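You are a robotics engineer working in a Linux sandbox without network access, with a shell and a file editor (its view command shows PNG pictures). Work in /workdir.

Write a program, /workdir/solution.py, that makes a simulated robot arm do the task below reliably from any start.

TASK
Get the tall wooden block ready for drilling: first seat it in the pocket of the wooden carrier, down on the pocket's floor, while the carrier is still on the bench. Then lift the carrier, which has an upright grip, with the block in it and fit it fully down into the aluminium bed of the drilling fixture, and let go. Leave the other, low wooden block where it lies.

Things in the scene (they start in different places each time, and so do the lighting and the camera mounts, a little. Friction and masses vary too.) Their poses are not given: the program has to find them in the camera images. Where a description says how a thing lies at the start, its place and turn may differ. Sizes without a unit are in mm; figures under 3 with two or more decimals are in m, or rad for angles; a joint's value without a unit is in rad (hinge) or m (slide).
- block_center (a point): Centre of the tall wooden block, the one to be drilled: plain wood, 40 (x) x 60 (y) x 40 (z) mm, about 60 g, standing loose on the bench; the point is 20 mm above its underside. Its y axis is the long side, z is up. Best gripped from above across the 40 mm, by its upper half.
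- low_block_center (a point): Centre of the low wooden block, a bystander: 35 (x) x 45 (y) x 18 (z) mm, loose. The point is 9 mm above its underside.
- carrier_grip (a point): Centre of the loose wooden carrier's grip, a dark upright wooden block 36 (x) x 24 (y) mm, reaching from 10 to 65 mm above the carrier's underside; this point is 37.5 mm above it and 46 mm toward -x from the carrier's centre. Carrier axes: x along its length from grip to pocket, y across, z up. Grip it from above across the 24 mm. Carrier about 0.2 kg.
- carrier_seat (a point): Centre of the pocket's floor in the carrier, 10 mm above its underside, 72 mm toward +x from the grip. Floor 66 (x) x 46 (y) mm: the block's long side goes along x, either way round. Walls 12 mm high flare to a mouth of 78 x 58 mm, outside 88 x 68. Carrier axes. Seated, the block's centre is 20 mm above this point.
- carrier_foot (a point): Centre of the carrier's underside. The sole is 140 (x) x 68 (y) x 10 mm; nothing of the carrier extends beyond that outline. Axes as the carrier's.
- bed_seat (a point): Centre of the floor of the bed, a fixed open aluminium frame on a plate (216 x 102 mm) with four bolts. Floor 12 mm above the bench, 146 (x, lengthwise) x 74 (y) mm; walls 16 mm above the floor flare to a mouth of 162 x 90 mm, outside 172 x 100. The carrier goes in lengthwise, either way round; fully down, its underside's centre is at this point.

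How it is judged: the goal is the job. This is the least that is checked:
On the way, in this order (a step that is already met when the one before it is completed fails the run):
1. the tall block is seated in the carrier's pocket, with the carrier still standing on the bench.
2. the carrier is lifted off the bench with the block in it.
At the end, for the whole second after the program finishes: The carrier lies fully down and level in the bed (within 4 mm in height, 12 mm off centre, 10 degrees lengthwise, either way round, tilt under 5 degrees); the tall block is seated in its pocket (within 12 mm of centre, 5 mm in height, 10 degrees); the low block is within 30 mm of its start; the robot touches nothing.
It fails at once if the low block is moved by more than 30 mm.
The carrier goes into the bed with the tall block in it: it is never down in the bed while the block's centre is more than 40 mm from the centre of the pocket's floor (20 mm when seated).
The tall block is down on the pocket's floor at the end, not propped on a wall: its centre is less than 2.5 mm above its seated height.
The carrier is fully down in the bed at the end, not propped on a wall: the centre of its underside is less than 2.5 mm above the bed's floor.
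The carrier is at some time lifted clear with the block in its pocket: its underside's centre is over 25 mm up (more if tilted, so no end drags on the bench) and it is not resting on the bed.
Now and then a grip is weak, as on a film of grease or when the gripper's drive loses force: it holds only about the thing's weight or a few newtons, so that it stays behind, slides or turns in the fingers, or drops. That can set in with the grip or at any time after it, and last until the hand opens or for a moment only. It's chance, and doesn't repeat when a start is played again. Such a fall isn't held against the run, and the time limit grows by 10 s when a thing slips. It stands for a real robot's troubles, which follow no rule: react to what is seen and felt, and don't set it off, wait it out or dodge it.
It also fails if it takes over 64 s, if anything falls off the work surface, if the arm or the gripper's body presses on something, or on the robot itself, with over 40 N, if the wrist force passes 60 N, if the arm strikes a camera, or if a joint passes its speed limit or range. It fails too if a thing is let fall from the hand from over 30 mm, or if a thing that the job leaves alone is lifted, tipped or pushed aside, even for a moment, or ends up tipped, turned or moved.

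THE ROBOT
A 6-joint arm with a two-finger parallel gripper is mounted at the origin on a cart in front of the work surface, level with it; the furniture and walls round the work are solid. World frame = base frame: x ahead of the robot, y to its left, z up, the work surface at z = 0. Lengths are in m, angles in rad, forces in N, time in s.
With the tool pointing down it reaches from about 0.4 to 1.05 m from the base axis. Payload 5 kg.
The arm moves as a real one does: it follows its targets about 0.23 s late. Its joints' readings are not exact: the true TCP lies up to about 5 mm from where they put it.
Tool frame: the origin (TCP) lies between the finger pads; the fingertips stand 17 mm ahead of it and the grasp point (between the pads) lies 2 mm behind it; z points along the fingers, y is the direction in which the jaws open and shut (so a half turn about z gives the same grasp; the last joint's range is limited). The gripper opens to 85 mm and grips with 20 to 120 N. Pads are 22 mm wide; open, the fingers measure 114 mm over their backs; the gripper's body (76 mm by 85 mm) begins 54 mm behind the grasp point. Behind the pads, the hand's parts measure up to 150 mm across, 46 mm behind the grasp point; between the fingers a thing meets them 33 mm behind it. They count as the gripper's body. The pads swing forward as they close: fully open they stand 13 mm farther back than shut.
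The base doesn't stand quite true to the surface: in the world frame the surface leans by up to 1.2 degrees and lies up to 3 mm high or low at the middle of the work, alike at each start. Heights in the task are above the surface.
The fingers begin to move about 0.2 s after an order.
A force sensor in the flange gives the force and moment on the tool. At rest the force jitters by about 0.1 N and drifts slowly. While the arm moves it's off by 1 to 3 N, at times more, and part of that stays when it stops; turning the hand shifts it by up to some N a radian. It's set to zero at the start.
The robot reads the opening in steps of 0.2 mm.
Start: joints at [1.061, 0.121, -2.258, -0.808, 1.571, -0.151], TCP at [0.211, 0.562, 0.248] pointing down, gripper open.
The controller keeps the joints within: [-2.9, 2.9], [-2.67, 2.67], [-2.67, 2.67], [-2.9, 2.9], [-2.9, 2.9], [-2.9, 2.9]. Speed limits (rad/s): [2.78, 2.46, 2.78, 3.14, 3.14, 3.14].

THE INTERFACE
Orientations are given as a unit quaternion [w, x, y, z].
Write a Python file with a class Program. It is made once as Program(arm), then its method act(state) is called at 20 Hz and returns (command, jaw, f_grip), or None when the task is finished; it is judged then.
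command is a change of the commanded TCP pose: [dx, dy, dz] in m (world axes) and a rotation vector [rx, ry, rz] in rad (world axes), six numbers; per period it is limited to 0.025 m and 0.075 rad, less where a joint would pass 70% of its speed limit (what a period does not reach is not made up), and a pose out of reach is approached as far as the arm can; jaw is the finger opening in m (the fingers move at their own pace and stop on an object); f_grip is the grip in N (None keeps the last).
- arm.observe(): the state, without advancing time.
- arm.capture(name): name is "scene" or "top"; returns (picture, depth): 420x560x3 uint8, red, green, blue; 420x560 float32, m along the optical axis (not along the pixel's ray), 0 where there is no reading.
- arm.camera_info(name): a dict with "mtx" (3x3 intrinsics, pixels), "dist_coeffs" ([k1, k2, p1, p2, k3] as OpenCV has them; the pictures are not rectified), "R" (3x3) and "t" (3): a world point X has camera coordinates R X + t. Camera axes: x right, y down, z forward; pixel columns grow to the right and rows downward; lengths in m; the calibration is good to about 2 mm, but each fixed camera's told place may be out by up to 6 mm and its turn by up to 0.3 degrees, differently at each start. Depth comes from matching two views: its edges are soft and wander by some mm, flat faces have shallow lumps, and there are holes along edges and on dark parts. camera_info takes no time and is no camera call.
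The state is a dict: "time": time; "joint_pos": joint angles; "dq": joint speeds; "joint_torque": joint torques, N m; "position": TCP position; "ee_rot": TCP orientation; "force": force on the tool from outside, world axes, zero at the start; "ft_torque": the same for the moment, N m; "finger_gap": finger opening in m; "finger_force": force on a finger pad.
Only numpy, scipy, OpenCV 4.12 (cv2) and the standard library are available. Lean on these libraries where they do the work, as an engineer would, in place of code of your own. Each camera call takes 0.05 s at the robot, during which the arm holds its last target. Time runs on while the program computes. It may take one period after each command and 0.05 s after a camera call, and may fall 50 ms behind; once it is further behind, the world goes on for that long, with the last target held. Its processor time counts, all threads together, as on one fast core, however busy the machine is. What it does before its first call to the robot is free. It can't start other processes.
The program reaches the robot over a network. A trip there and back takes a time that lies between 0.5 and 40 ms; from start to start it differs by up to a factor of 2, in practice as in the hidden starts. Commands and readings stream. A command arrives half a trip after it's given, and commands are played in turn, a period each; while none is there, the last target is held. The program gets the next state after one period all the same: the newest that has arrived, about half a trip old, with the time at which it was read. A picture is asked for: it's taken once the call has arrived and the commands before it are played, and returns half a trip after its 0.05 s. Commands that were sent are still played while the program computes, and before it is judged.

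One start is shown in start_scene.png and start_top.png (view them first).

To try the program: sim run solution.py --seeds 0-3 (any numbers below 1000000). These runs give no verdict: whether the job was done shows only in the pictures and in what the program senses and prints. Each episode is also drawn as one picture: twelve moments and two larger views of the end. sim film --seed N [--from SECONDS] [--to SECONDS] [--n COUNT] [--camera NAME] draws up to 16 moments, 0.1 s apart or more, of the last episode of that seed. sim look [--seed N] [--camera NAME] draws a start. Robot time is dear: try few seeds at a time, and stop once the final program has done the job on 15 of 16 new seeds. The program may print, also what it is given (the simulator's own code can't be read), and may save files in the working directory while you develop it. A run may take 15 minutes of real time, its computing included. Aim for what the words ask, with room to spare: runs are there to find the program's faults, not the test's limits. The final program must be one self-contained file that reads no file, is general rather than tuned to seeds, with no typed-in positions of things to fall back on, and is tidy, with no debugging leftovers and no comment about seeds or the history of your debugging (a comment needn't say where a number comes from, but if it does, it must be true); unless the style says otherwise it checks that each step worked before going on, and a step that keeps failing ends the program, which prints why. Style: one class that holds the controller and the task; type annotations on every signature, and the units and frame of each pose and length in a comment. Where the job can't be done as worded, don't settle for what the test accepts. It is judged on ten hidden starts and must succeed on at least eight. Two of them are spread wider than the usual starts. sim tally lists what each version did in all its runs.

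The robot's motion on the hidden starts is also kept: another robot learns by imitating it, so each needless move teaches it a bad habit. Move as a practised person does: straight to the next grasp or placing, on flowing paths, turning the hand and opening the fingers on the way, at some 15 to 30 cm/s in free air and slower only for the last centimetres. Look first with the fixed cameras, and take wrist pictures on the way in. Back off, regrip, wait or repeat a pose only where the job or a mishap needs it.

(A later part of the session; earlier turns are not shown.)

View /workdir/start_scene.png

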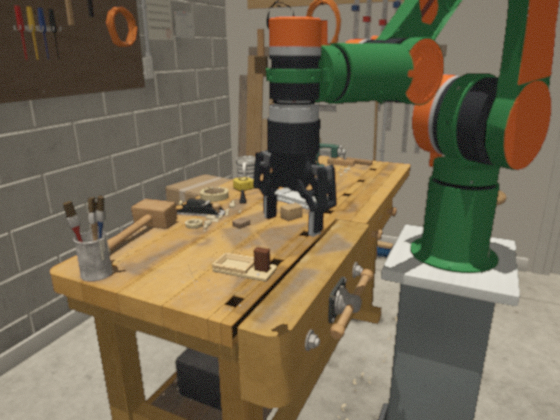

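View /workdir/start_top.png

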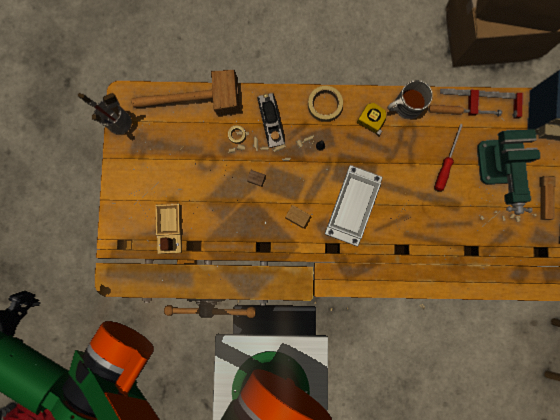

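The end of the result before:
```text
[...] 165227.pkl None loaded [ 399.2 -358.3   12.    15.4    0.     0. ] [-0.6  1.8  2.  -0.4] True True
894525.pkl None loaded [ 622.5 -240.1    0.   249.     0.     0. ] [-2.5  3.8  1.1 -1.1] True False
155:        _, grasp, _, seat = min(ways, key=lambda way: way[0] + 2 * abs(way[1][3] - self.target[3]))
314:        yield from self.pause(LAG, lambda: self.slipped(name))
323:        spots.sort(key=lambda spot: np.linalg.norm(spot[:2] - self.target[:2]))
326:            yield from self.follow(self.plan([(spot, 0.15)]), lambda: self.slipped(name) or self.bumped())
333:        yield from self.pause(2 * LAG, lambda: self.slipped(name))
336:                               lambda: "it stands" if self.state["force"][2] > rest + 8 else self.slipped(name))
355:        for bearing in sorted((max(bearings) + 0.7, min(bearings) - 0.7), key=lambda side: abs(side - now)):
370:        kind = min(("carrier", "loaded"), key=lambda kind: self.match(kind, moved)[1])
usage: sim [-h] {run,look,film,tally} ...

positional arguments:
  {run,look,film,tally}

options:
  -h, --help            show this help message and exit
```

```bash
cd /workdir && md5sum solution.py && sim run solution.py --seeds 100-103
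```

```text
9bbeb2dfd65a47fbba5c47410467c020  solution.py
seed 100: ran (21.61 s, 0.11 s of it while the program computed)
  peaks (forces smoothed over 0.04 s; joint_speed as a share of its limit): {'wrist_N': 14.49, 'joint_speed': 0.43}
  printed:
    Done after 20.3 s.
seed 101: ran (21.48 s, 0.08 s of it while the program computed)
  peaks (forces smoothed over 0.04 s; joint_speed as a share of its limit): {'wrist_N': 18.32, 'joint_speed': 0.22}
  printed:
    Done after 20.2 s.
seed 102: ran (21.4 s, 0.09 s of it while the program computed)
  peaks (forces smoothed over 0.04 s; joint_speed as a share of its limit): {'wrist_N': 22.03, 'joint_speed': 0.37}
  printed:
    Done after 20.1 s.
seed 103: ran (27.36 s, 0.15 s of it while the program computed)
  peaks (forces smoothed over 0.04 s; joint_speed as a share of its limit): {'wrist_N': 31.51, 'joint_speed': 0.21}
  printed:
    12.6 s: the grip on the carrier is weak; looking again.
    Done after 26.1 s.
seed 100 drawn, picture: /workdir/pics/film_47_100.png
seed 101 drawn, picture: /workdir/pics/film_47_101.png
seed 102 drawn, picture: /workdir/pics/film_47_102.png
seed 103 drawn, picture: /workdir/pics/film_47_103.png
4 run
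```

View /workdir/pics/film_47_100.png

View /workdir/pics/film_47_101.png

View /workdir/pics/film_47_102.png

View /workdir/pics/film_47_103.png

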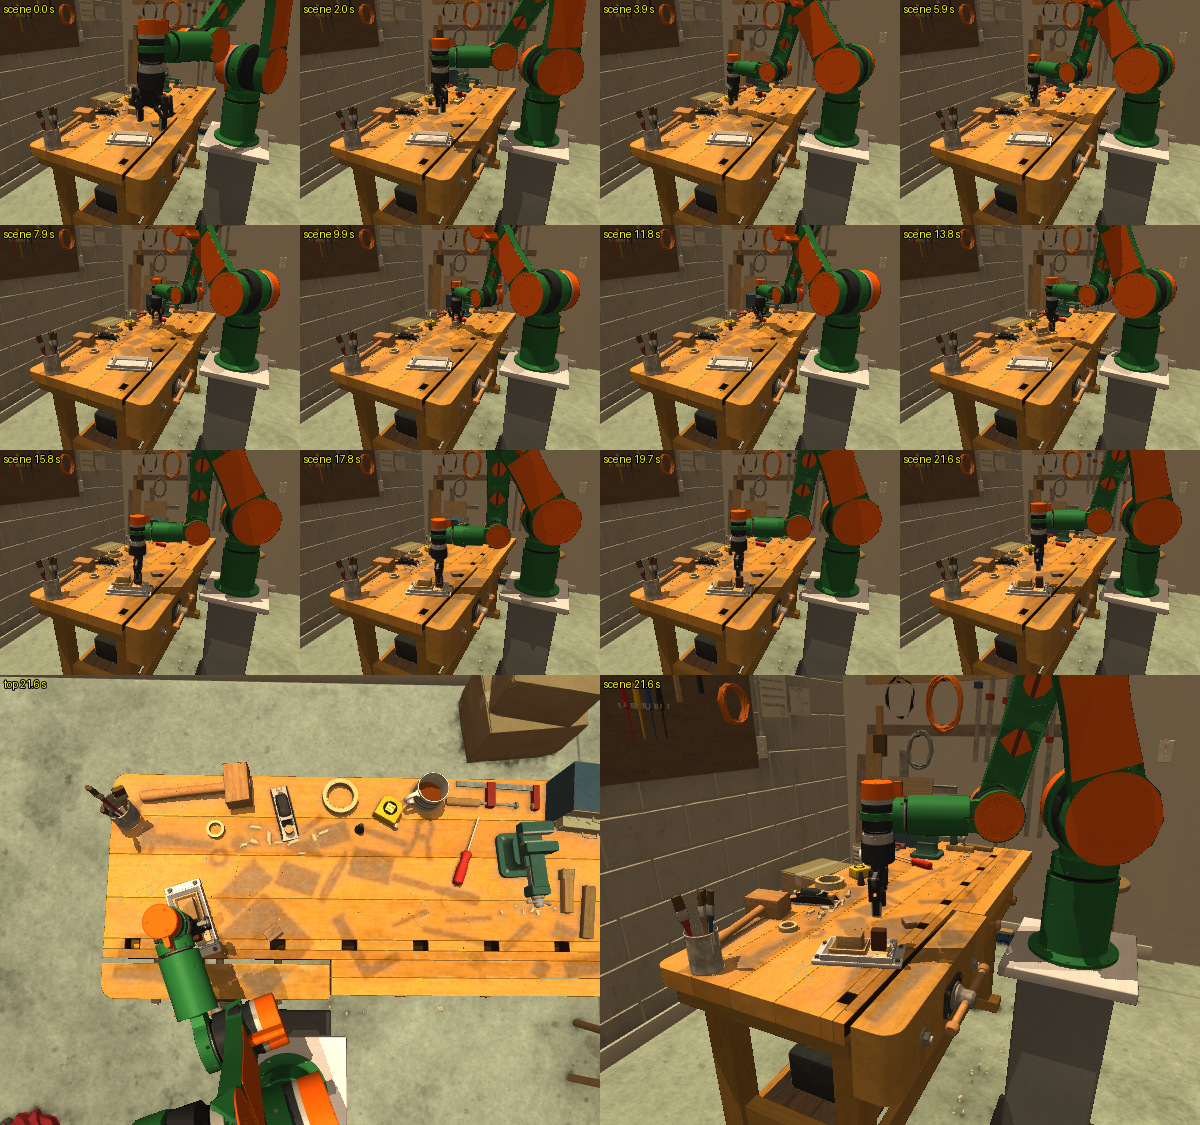

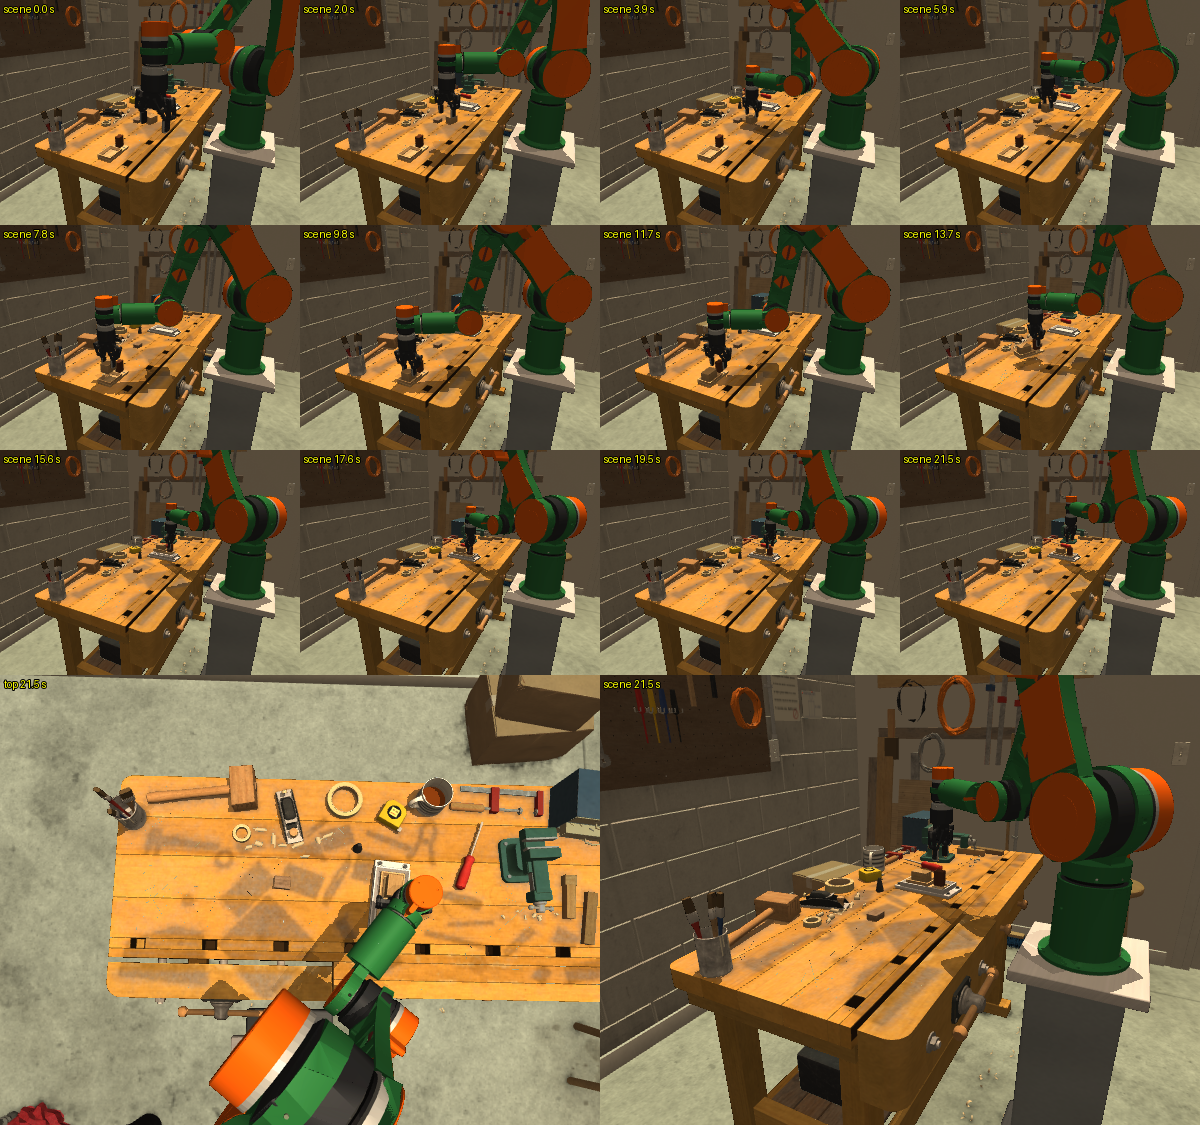

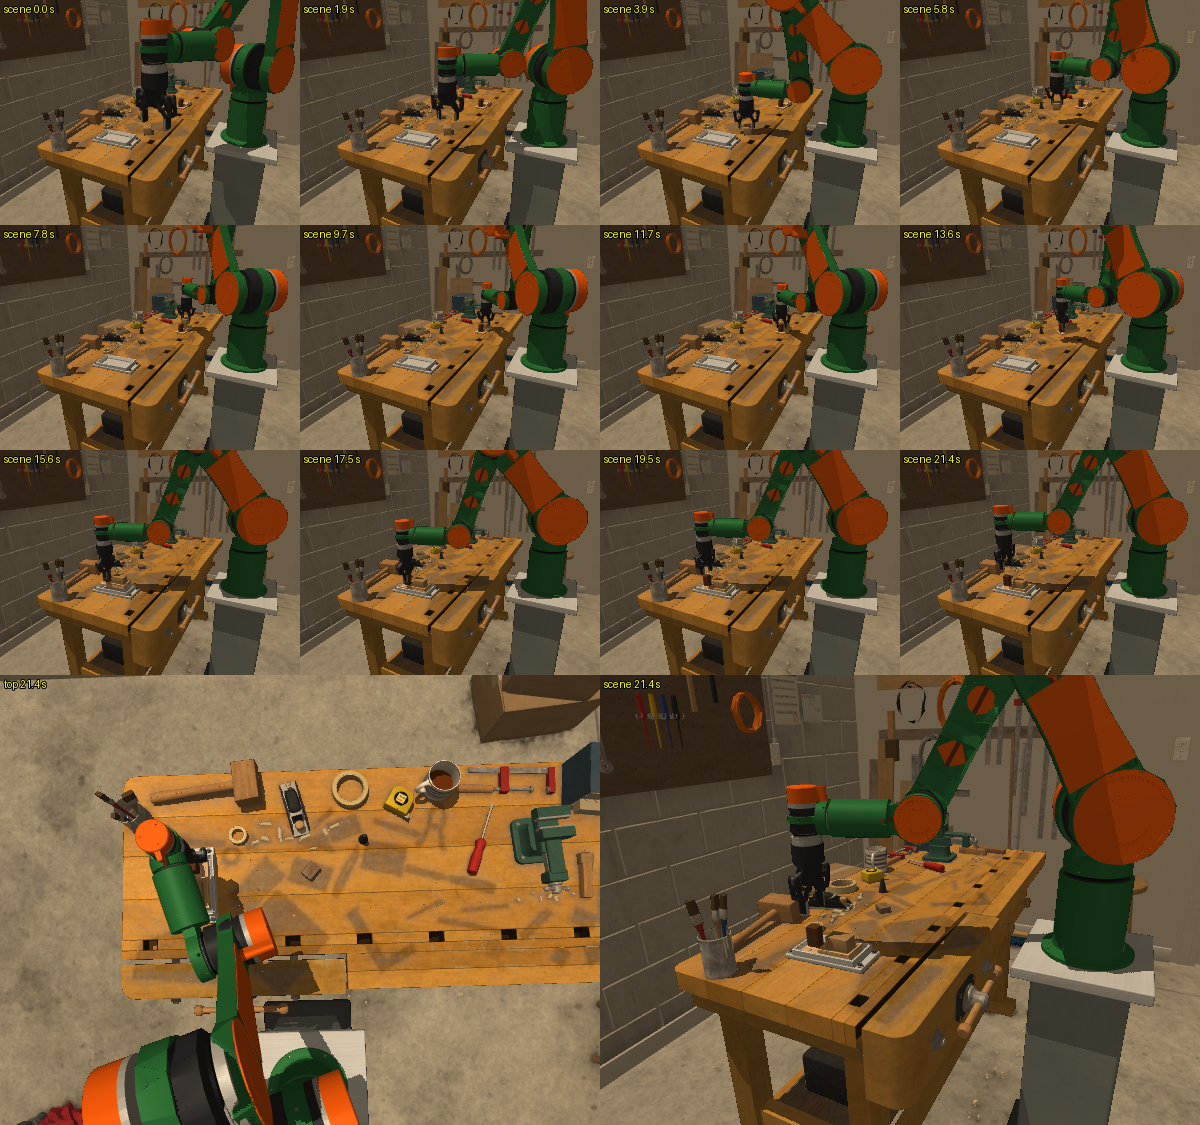

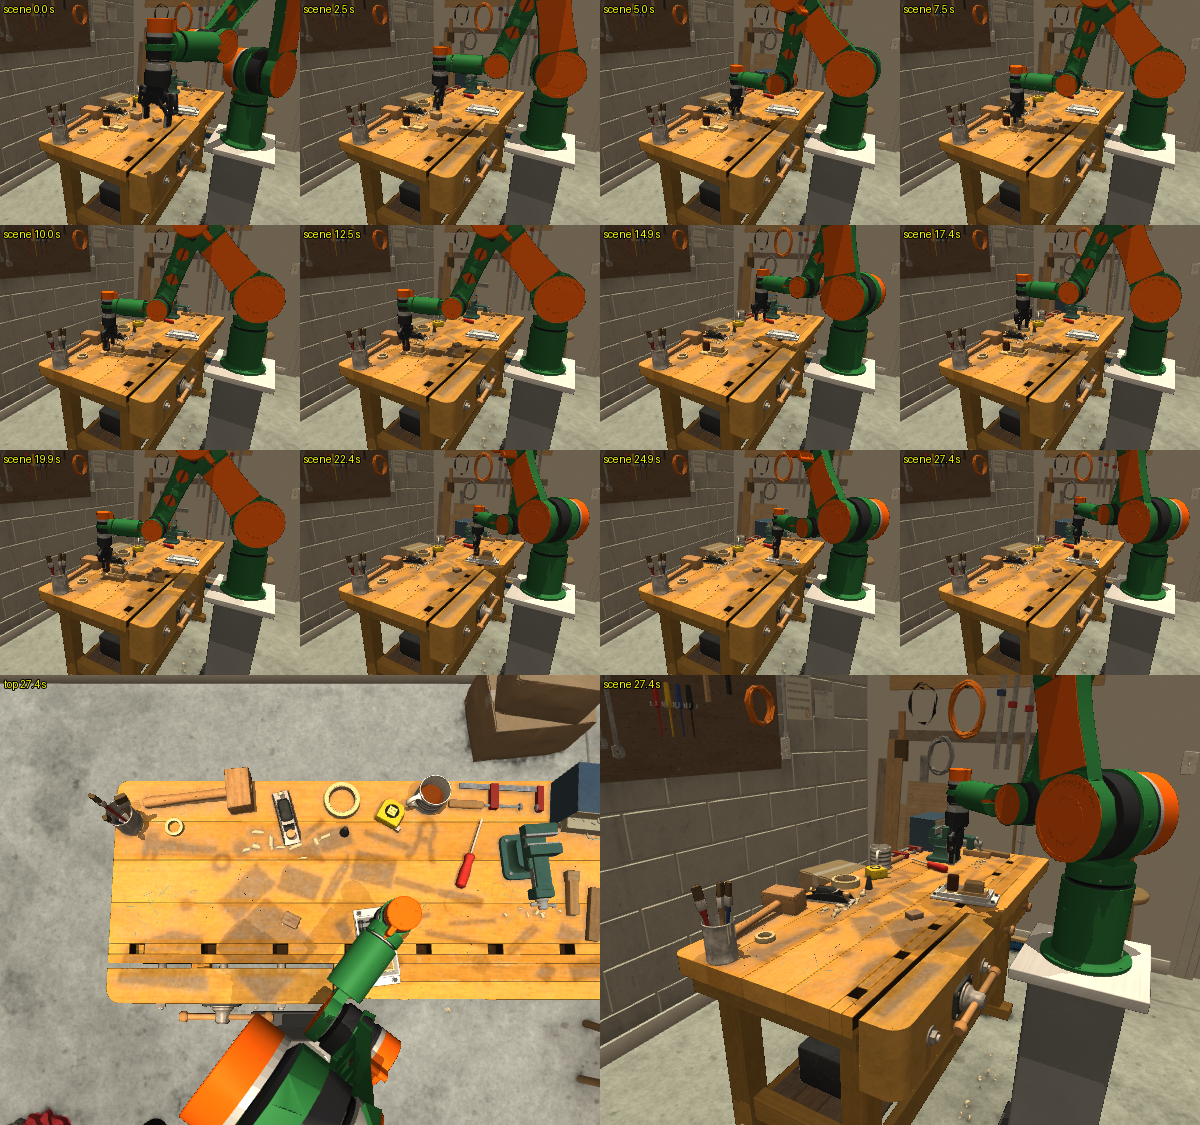

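```bash
cd /workdir && sim run solution.py --seeds 104-109
```

```text
seed 104: ran (21.62 s, 0.1 s of it while the program computed)
  peaks (forces smoothed over 0.04 s; joint_speed as a share of its limit): {'wrist_N': 13.36, 'joint_speed': 0.4}
  printed:
    Done after 20.3 s.
seed 105: ran (20.72 s, 0.08 s of it while the program computed)
  peaks (forces smoothed over 0.04 s; joint_speed as a share of its limit): {'wrist_N': 23.5, 'joint_speed': 0.42}
  printed:
    Done after 19.4 s.
seed 106: ran (20.57 s, 0.09 s of it while the program computed)
  peaks (forces smoothed over 0.04 s; joint_speed as a share of its limit): {'wrist_N': 15.48, 'joint_speed': 0.21}
  printed:
    Done after 19.3 s.
seed 107: ran (19.87 s, 0.08 s of it while the program computed)
  peaks (forces smoothed over 0.04 s; joint_speed as a share of its limit): {'wrist_N': 20.89, 'joint_speed': 0.25}
  printed:
    Done after 18.6 s.
seed 108: ran (21.23 s, 0.08 s of it while the program computed)
  peaks (forces smoothed over 0.04 s; joint_speed as a share of its limit): {'wrist_N': 15.58, 'joint_speed': 0.32}
  printed:
    Done after 19.9 s.
seed 109: ran (19.19 s, 0.1 s of it while the program computed)
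  peaks (forces smoothed over 0.04 s; joint_speed as a share of its limit): {'wrist_N': 16.85, 'joint_speed': 0.44}
  printed:
    Done after 17.9 s.
seed 104 drawn, picture: /workdir/pics/film_53_104.png
seed 105 drawn, picture: /workdir/pics/film_53_105.png
seed 106 drawn, picture: /workdir/pics/film_53_106.png
seed 107 drawn, picture: /workdir/pics/film_53_107.png
seed 108 drawn, picture: /workdir/pics/film_53_108.png
seed 109 drawn, picture: /workdir/pics/film_53_109.png
6 run
```

```bash
cd /workdir && cat > dev/ends.py <<'E'
import sys,cv2,numpy as np
T=[]
for f in sys.argv[1:]:
    im=cv2.imread(f)[675:]; a=im[80:330,80:480]; b=im[150:350,660:1040]
    t=np.hstack([cv2.resize(a,(640,400),interpolation=cv2.INTER_CUBIC),cv2.resize(b,(760,400),interpolation=cv2.INTER_CUBIC)])
    cv2.putText(t,f[-7:-4],(5,30),0,1,(255,255,255),2); T.append(t)
cv2.imwrite('dev/a.png',np.vstack(T[:3])); 
if T[3:]: cv2.imwrite('dev/b.png',np.vstack(T[3:]))
E
python3 dev/ends.py pics/film_53_10*.png
```

View /workdir/dev/a.png

View /workdir/dev/b.png

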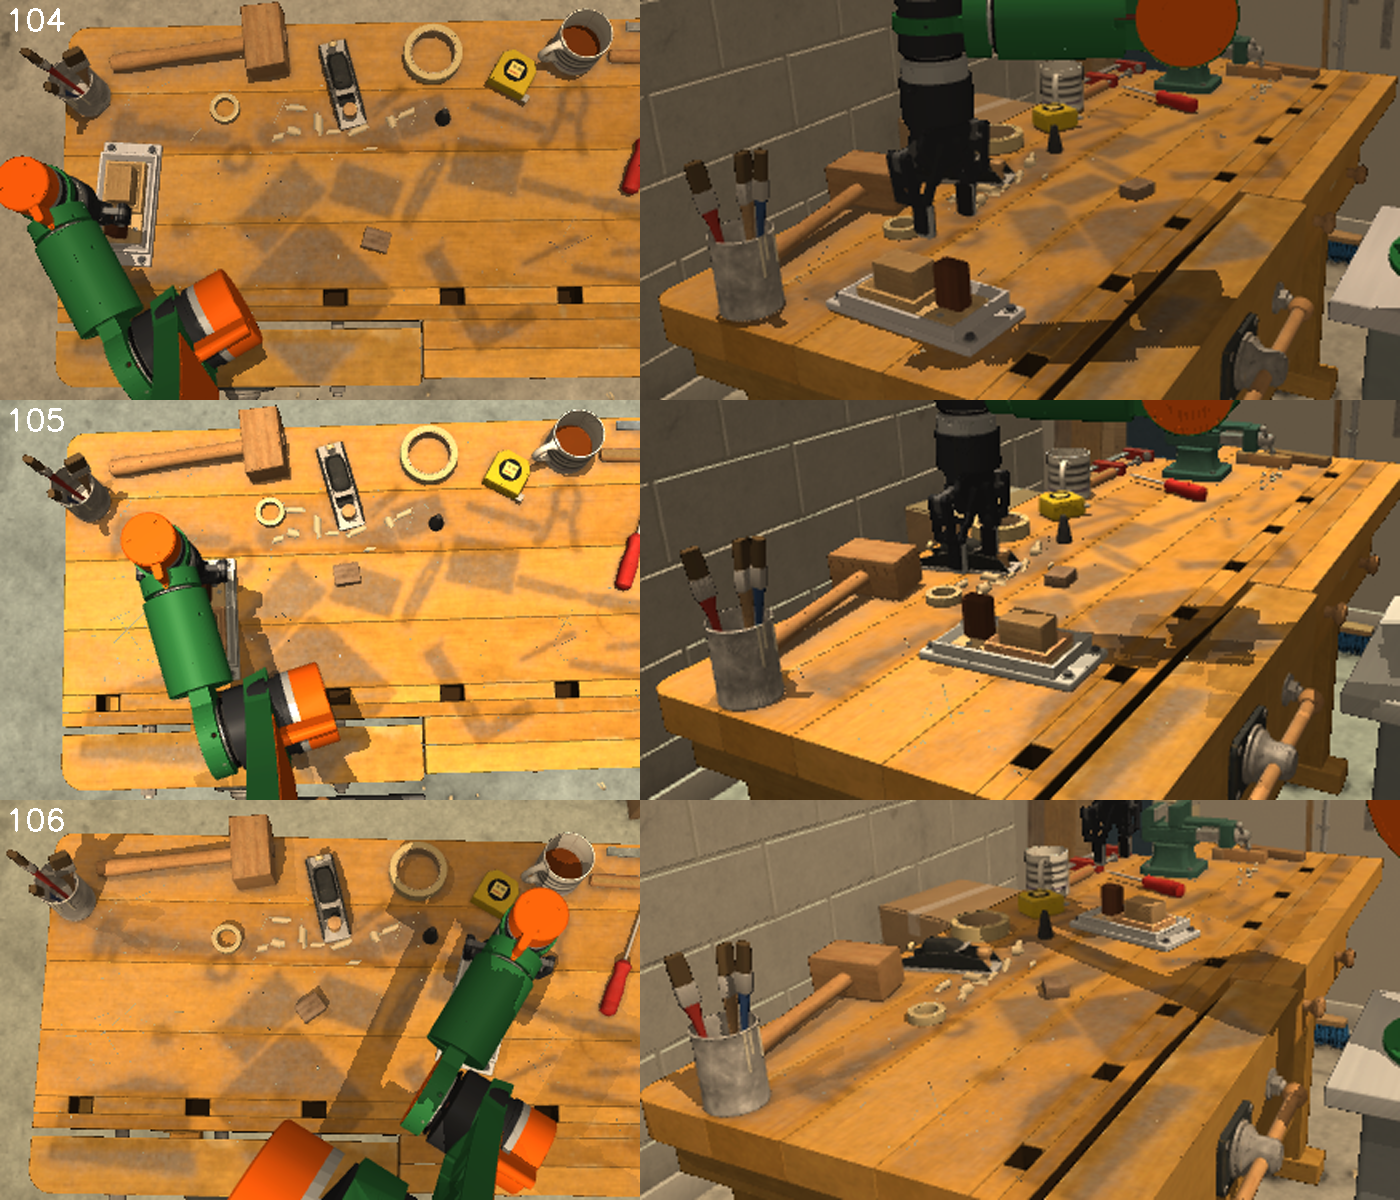

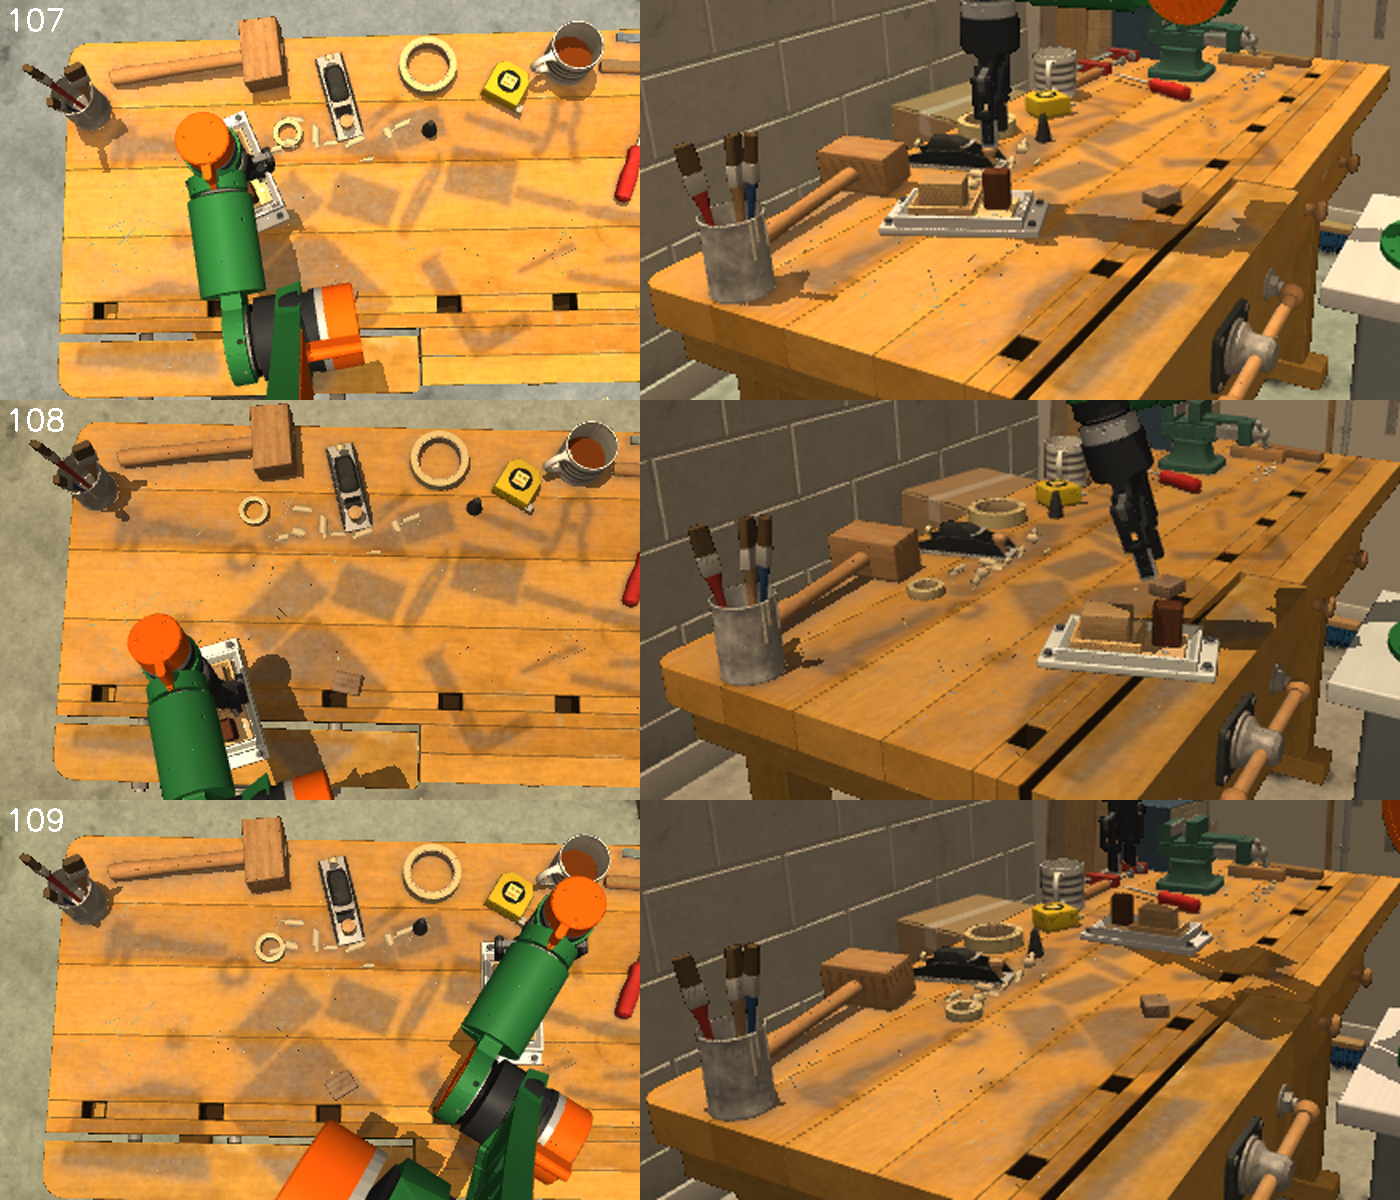

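```bash
cd /workdir && sim run solution.py --seeds 110-115 && python3 dev/ends.py $(ls pics/film_*_11[0-5].png); sim tally | tail -25
```

View /workdir/dev/a.png

View /workdir/dev/b.png

```text
seed 110: ran (22.47 s, 0.1 s of it while the program computed)
  peaks (forces smoothed over 0.04 s; joint_speed as a share of its limit): {'wrist_N': 21.2, 'joint_speed': 0.36}
  printed:
    Done after 21.1 s.
seed 111: ran (29.42 s, 0.15 s of it while the program computed)
  peaks (forces smoothed over 0.04 s; joint_speed as a share of its limit): {'wrist_N': 19.19, 'joint_speed': 0.49}
  printed:
    13.5 s: the block met no floor; looking again.
    Done after 28.1 s.
seed 112: ran (27.68 s, 0.15 s of it while the program computed)
  peaks (forces smoothed over 0.04 s; joint_speed as a share of its limit): {'wrist_N': 30.23, 'joint_speed': 0.47}
  printed:
    12.8 s: the grip on the carrier is weak; looking again.
    Done after 26.4 s.
seed 113: ran (21.36 s, 0.09 s of it while the program computed)
  peaks (forces smoothed over 0.04 s; joint_speed as a share of its limit): {'wrist_N': 17.96, 'joint_speed': 0.23}
  printed:
    Done after 20.1 s.
seed 114: ran (20.01 s, 0.08 s of it while the program computed)
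  peaks (forces smoothed over 0.04 s; joint_speed as a share of its limit): {'wrist_N': 20.36, 'joint_speed': 0.35}
  printed:
    Done after 18.7 s.
seed 115: ran (22.87 s, 0.1 s of it while the program computed)
  peaks (forces smoothed over 0.04 s; joint_speed as a share of its limit): {'wrist_N': 20.0, 'joint_speed': 0.44}
  printed:
    Done after 21.6 s.
seed 110 drawn, picture: /workdir/pics/film_59_110.png
seed 111 drawn, picture: /workdir/pics/film_59_111.png
seed 112 drawn, picture: /workdir/pics/film_59_112.png
seed 113 drawn, picture: /workdir/pics/film_59_113.png
seed 114 drawn, picture: /workdir/pics/film_59_114.png
seed 115 drawn, picture: /workdir/pics/film_59_115.png
6 run
versions 1-3: 14 runs
version 4, dev/run.py: 8 runs, on seeds 0-7; peak wrist force 62 N, highest fall 3 mm, largest shift of a thing to be left alone 0 mm
version 5, dev/run.py: 1 runs, on seeds 7; peak wrist force 30 N, highest fall 0 mm, largest shift of a thing to be left alone 0 mm
version 6, dev/run.py: 8 runs, on seeds 8-15; peak wrist force 26 N, highest fall 1 mm, largest shift of a thing to be left alone 0 mm
version 7, dev/run.py: 4 runs, on seeds 6,8,10,15; peak wrist force 26 N, highest fall 0 mm, largest shift of a thing to be left alone 0 mm
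version 8, dev/f_block_mid.py: 1 runs, on seeds 16; peak wrist force 24 N, highest fall 1 mm, largest shift of a thing to be left alone 0 mm
version 9, dev/f_block_rim.py: 1 runs, on seeds 17; peak wrist force 19 N, highest fall 13 mm, largest shift of a thing to be left alone 0 mm
version 10, dev/f_car_mid.py: 1 runs, on seeds 18; peak wrist force 19 N, highest fall 21 mm, largest shift of a thing to be left alone 6 mm
version 11, dev/f_car_bed.py: 1 runs, on seeds 19; peak wrist force 20 N, highest fall 11 mm, largest shift of a thing to be left alone 0 mm
version 12, dev/f_car_mid.py: 2 runs, on seeds 20-21; peak wrist force 24 N, highest fall 0 mm, largest shift of a thing to be left alone 0 mm
version 13, dev/f_car_bed.py: 1 runs, on seeds 22; peak wrist force 28 N, highest fall 0 mm, largest shift of a thing to be left alone 0 mm
version 14, dev/f_block_rim.py: 1 runs, on seeds 23; peak wrist force 18 N, highest fall 70 mm, largest shift of a thing to be left alone 0 mm
version 15, solution.py as it stands: 16 runs, on seeds 100-115; peak wrist force 32 N, highest fall 1 mm, largest shift of a thing to be left alone 0 mm
```

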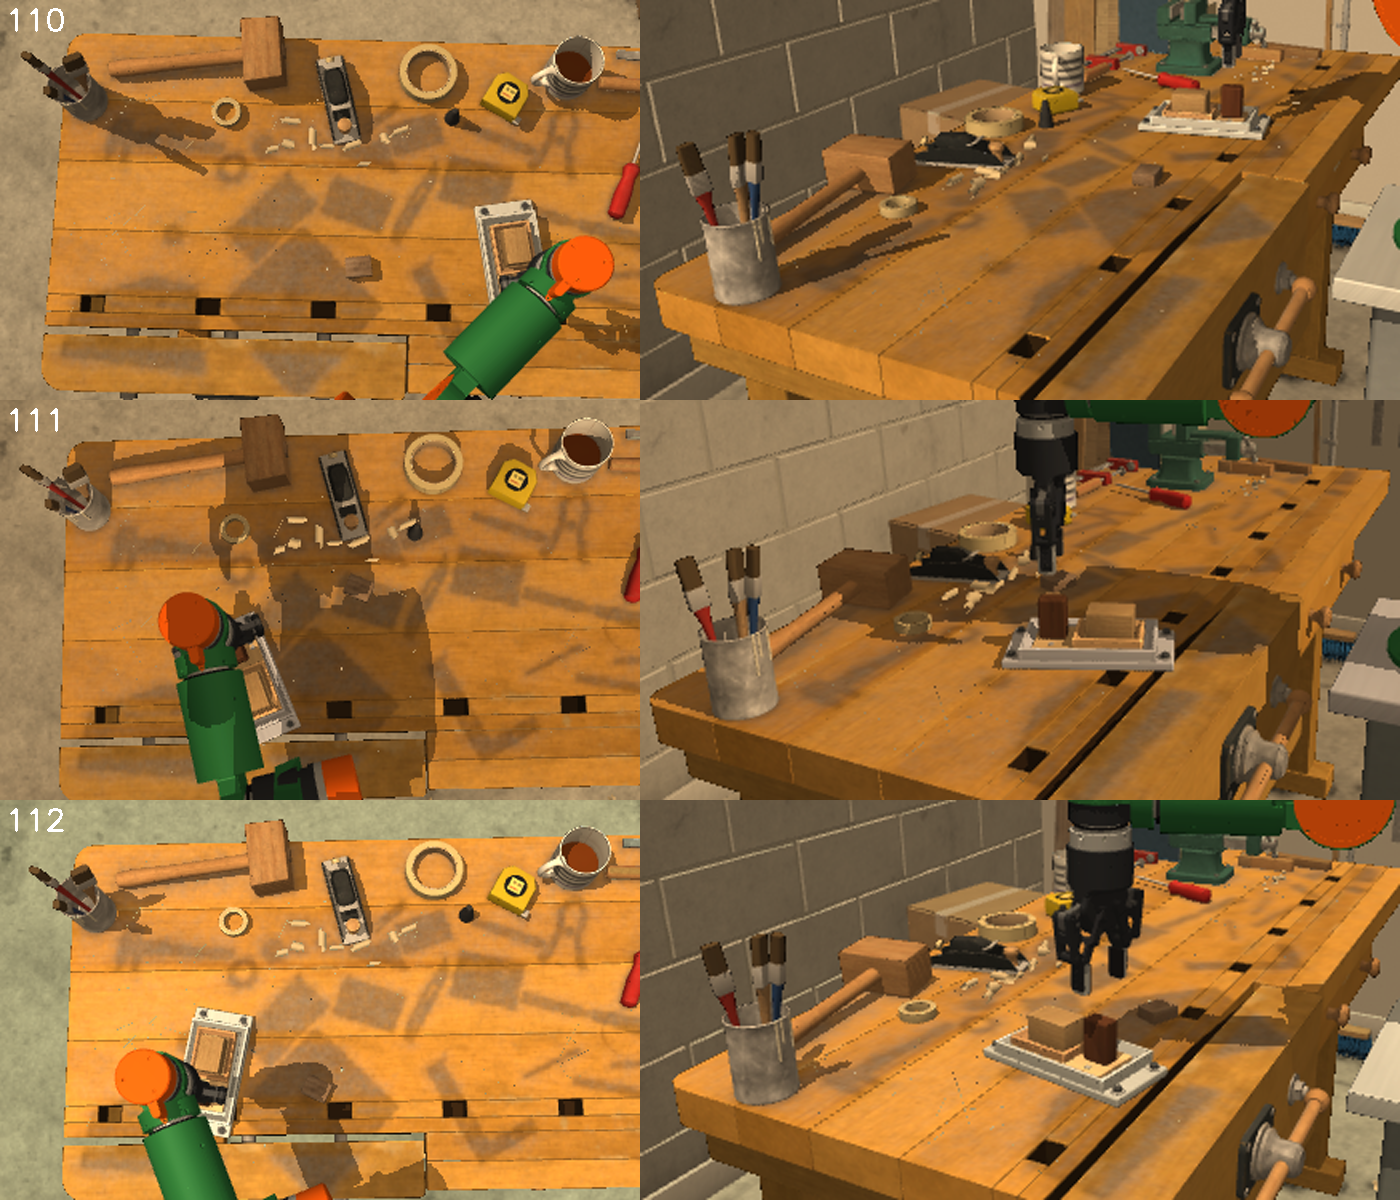

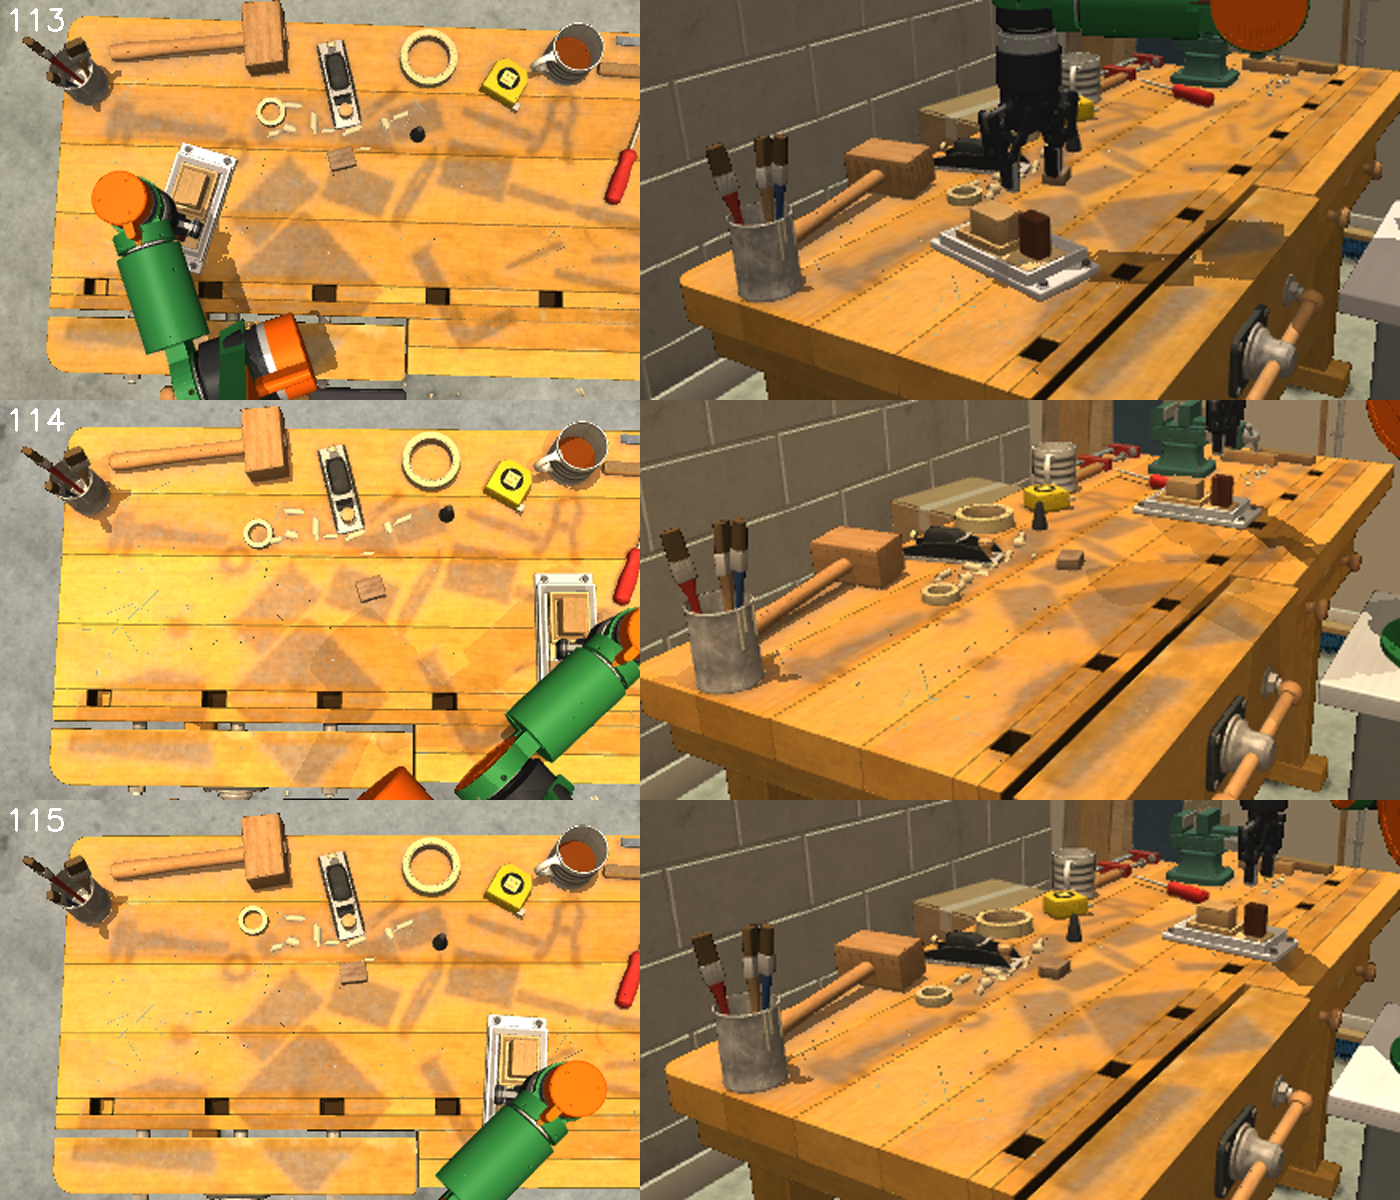

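```bash
cd /workdir && sim film --seed 111 --from 6 --to 14 --n 16; cat dev/faults.py; tail -22 dev/f_block_rim.py; ls -la data/r*; md5sum solution.py
```

```text
picture: /workdir/pics/part_1_111.png

_Log=Program
class Program(_Log):
    done=False; left=0
    def fault(s,r):
        kind=FAULT
        h=s.hand_pose(); c=s.things.get('carrier'); b=s.things.get('bed')
        if not s.done and c is not None:
            seat=s.shifted(c,SEAT); hp=s.held_pose()
            db=np.hypot(*(hp-b)[:2]); ds=np.hypot(*(hp-seat)[:2])
            go={'block_mid':s.tag=='carry block' and ds<.16,'block_rim':s.tag=='carry block' and ds<.07,
                'car_mid':s.tag=='carry carrier' and db<.38,'car_bed':s.tag=='carry carrier' and db<.085}[kind]
            if go: s.done=True; s.left=LEN; s.say('FAULT',kind)
        if s.left>0 and s.jaw==0:
            s.left-=1; return r[0],WIDTH[s.tag.split()[-1]]+GAP,r[2]
        return r
        top=s.matrix(s.shifted(c,LOADED_TOP)); P=(s.points("scene",depth,s.window("scene",top[:3,3],.06)).reshape(-1,3)-top[:3,3])@top[:3,:3]
        h=P[np.all(abs(P-[0,0,-.009])<[.036,.036,.021],axis=1),2]
        s.say('  sees',r,len(h),'%.1f'%(np.percentile(h,90)*1e3) if len(h) else ''); return r
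    def sight_hand(s):
        return super().sight_hand()
FAULT='block_rim';LEN=12;GAP=.01

_Log=Program
class Program(_Log):
    done=False; left=0
    def fault(s,r):
        kind=FAULT
        h=s.hand_pose(); c=s.things.get('carrier'); b=s.things.get('bed')
        if not s.done and c is not None:
            seat=s.shifted(c,SEAT); hp=s.held_pose()
            db=np.hypot(*(hp-b)[:2]); ds=np.hypot(*(hp-seat)[:2])
            go={'block_mid':s.tag=='carry block' and ds<.16,'block_rim':s.tag=='carry block' and ds<.07,
                'car_mid':s.tag=='carry carrier' and db<.38,'car_bed':s.tag=='carry carrier' and db<.085}[kind]
            if go: s.done=True; s.left=LEN; s.say('FAULT',kind)
        if s.left>0 and s.jaw==0:
            s.left-=1; return r[0],WIDTH[s.tag.split()[-1]]+GAP,r[2]
        return r
-rw-r--r-- 1 agent agent 30044005 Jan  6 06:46 data/r1799217960440556964.pkl
-rw-r--r-- 1 agent agent 30163657 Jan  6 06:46 data/r1799217964807875348.pkl
-rw-r--r-- 1 agent agent 46753053 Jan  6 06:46 data/r1799218008064165227.pkl
-rw-r--r-- 1 agent agent 28363036 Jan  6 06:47 data/r1799218038133894525.pkl
9bbeb2dfd65a47fbba5c47410467c020  solution.py
```

View /workdir/pics/part_1_111.png

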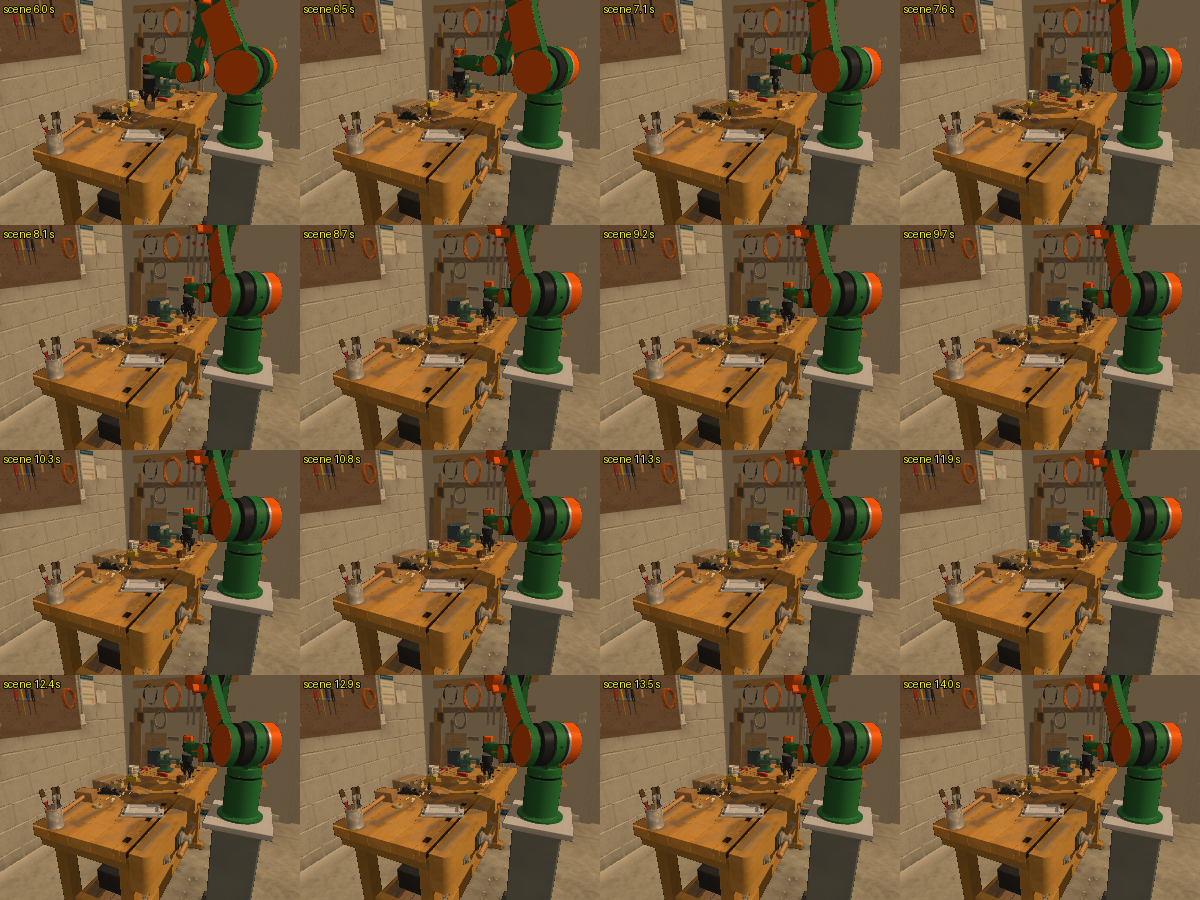

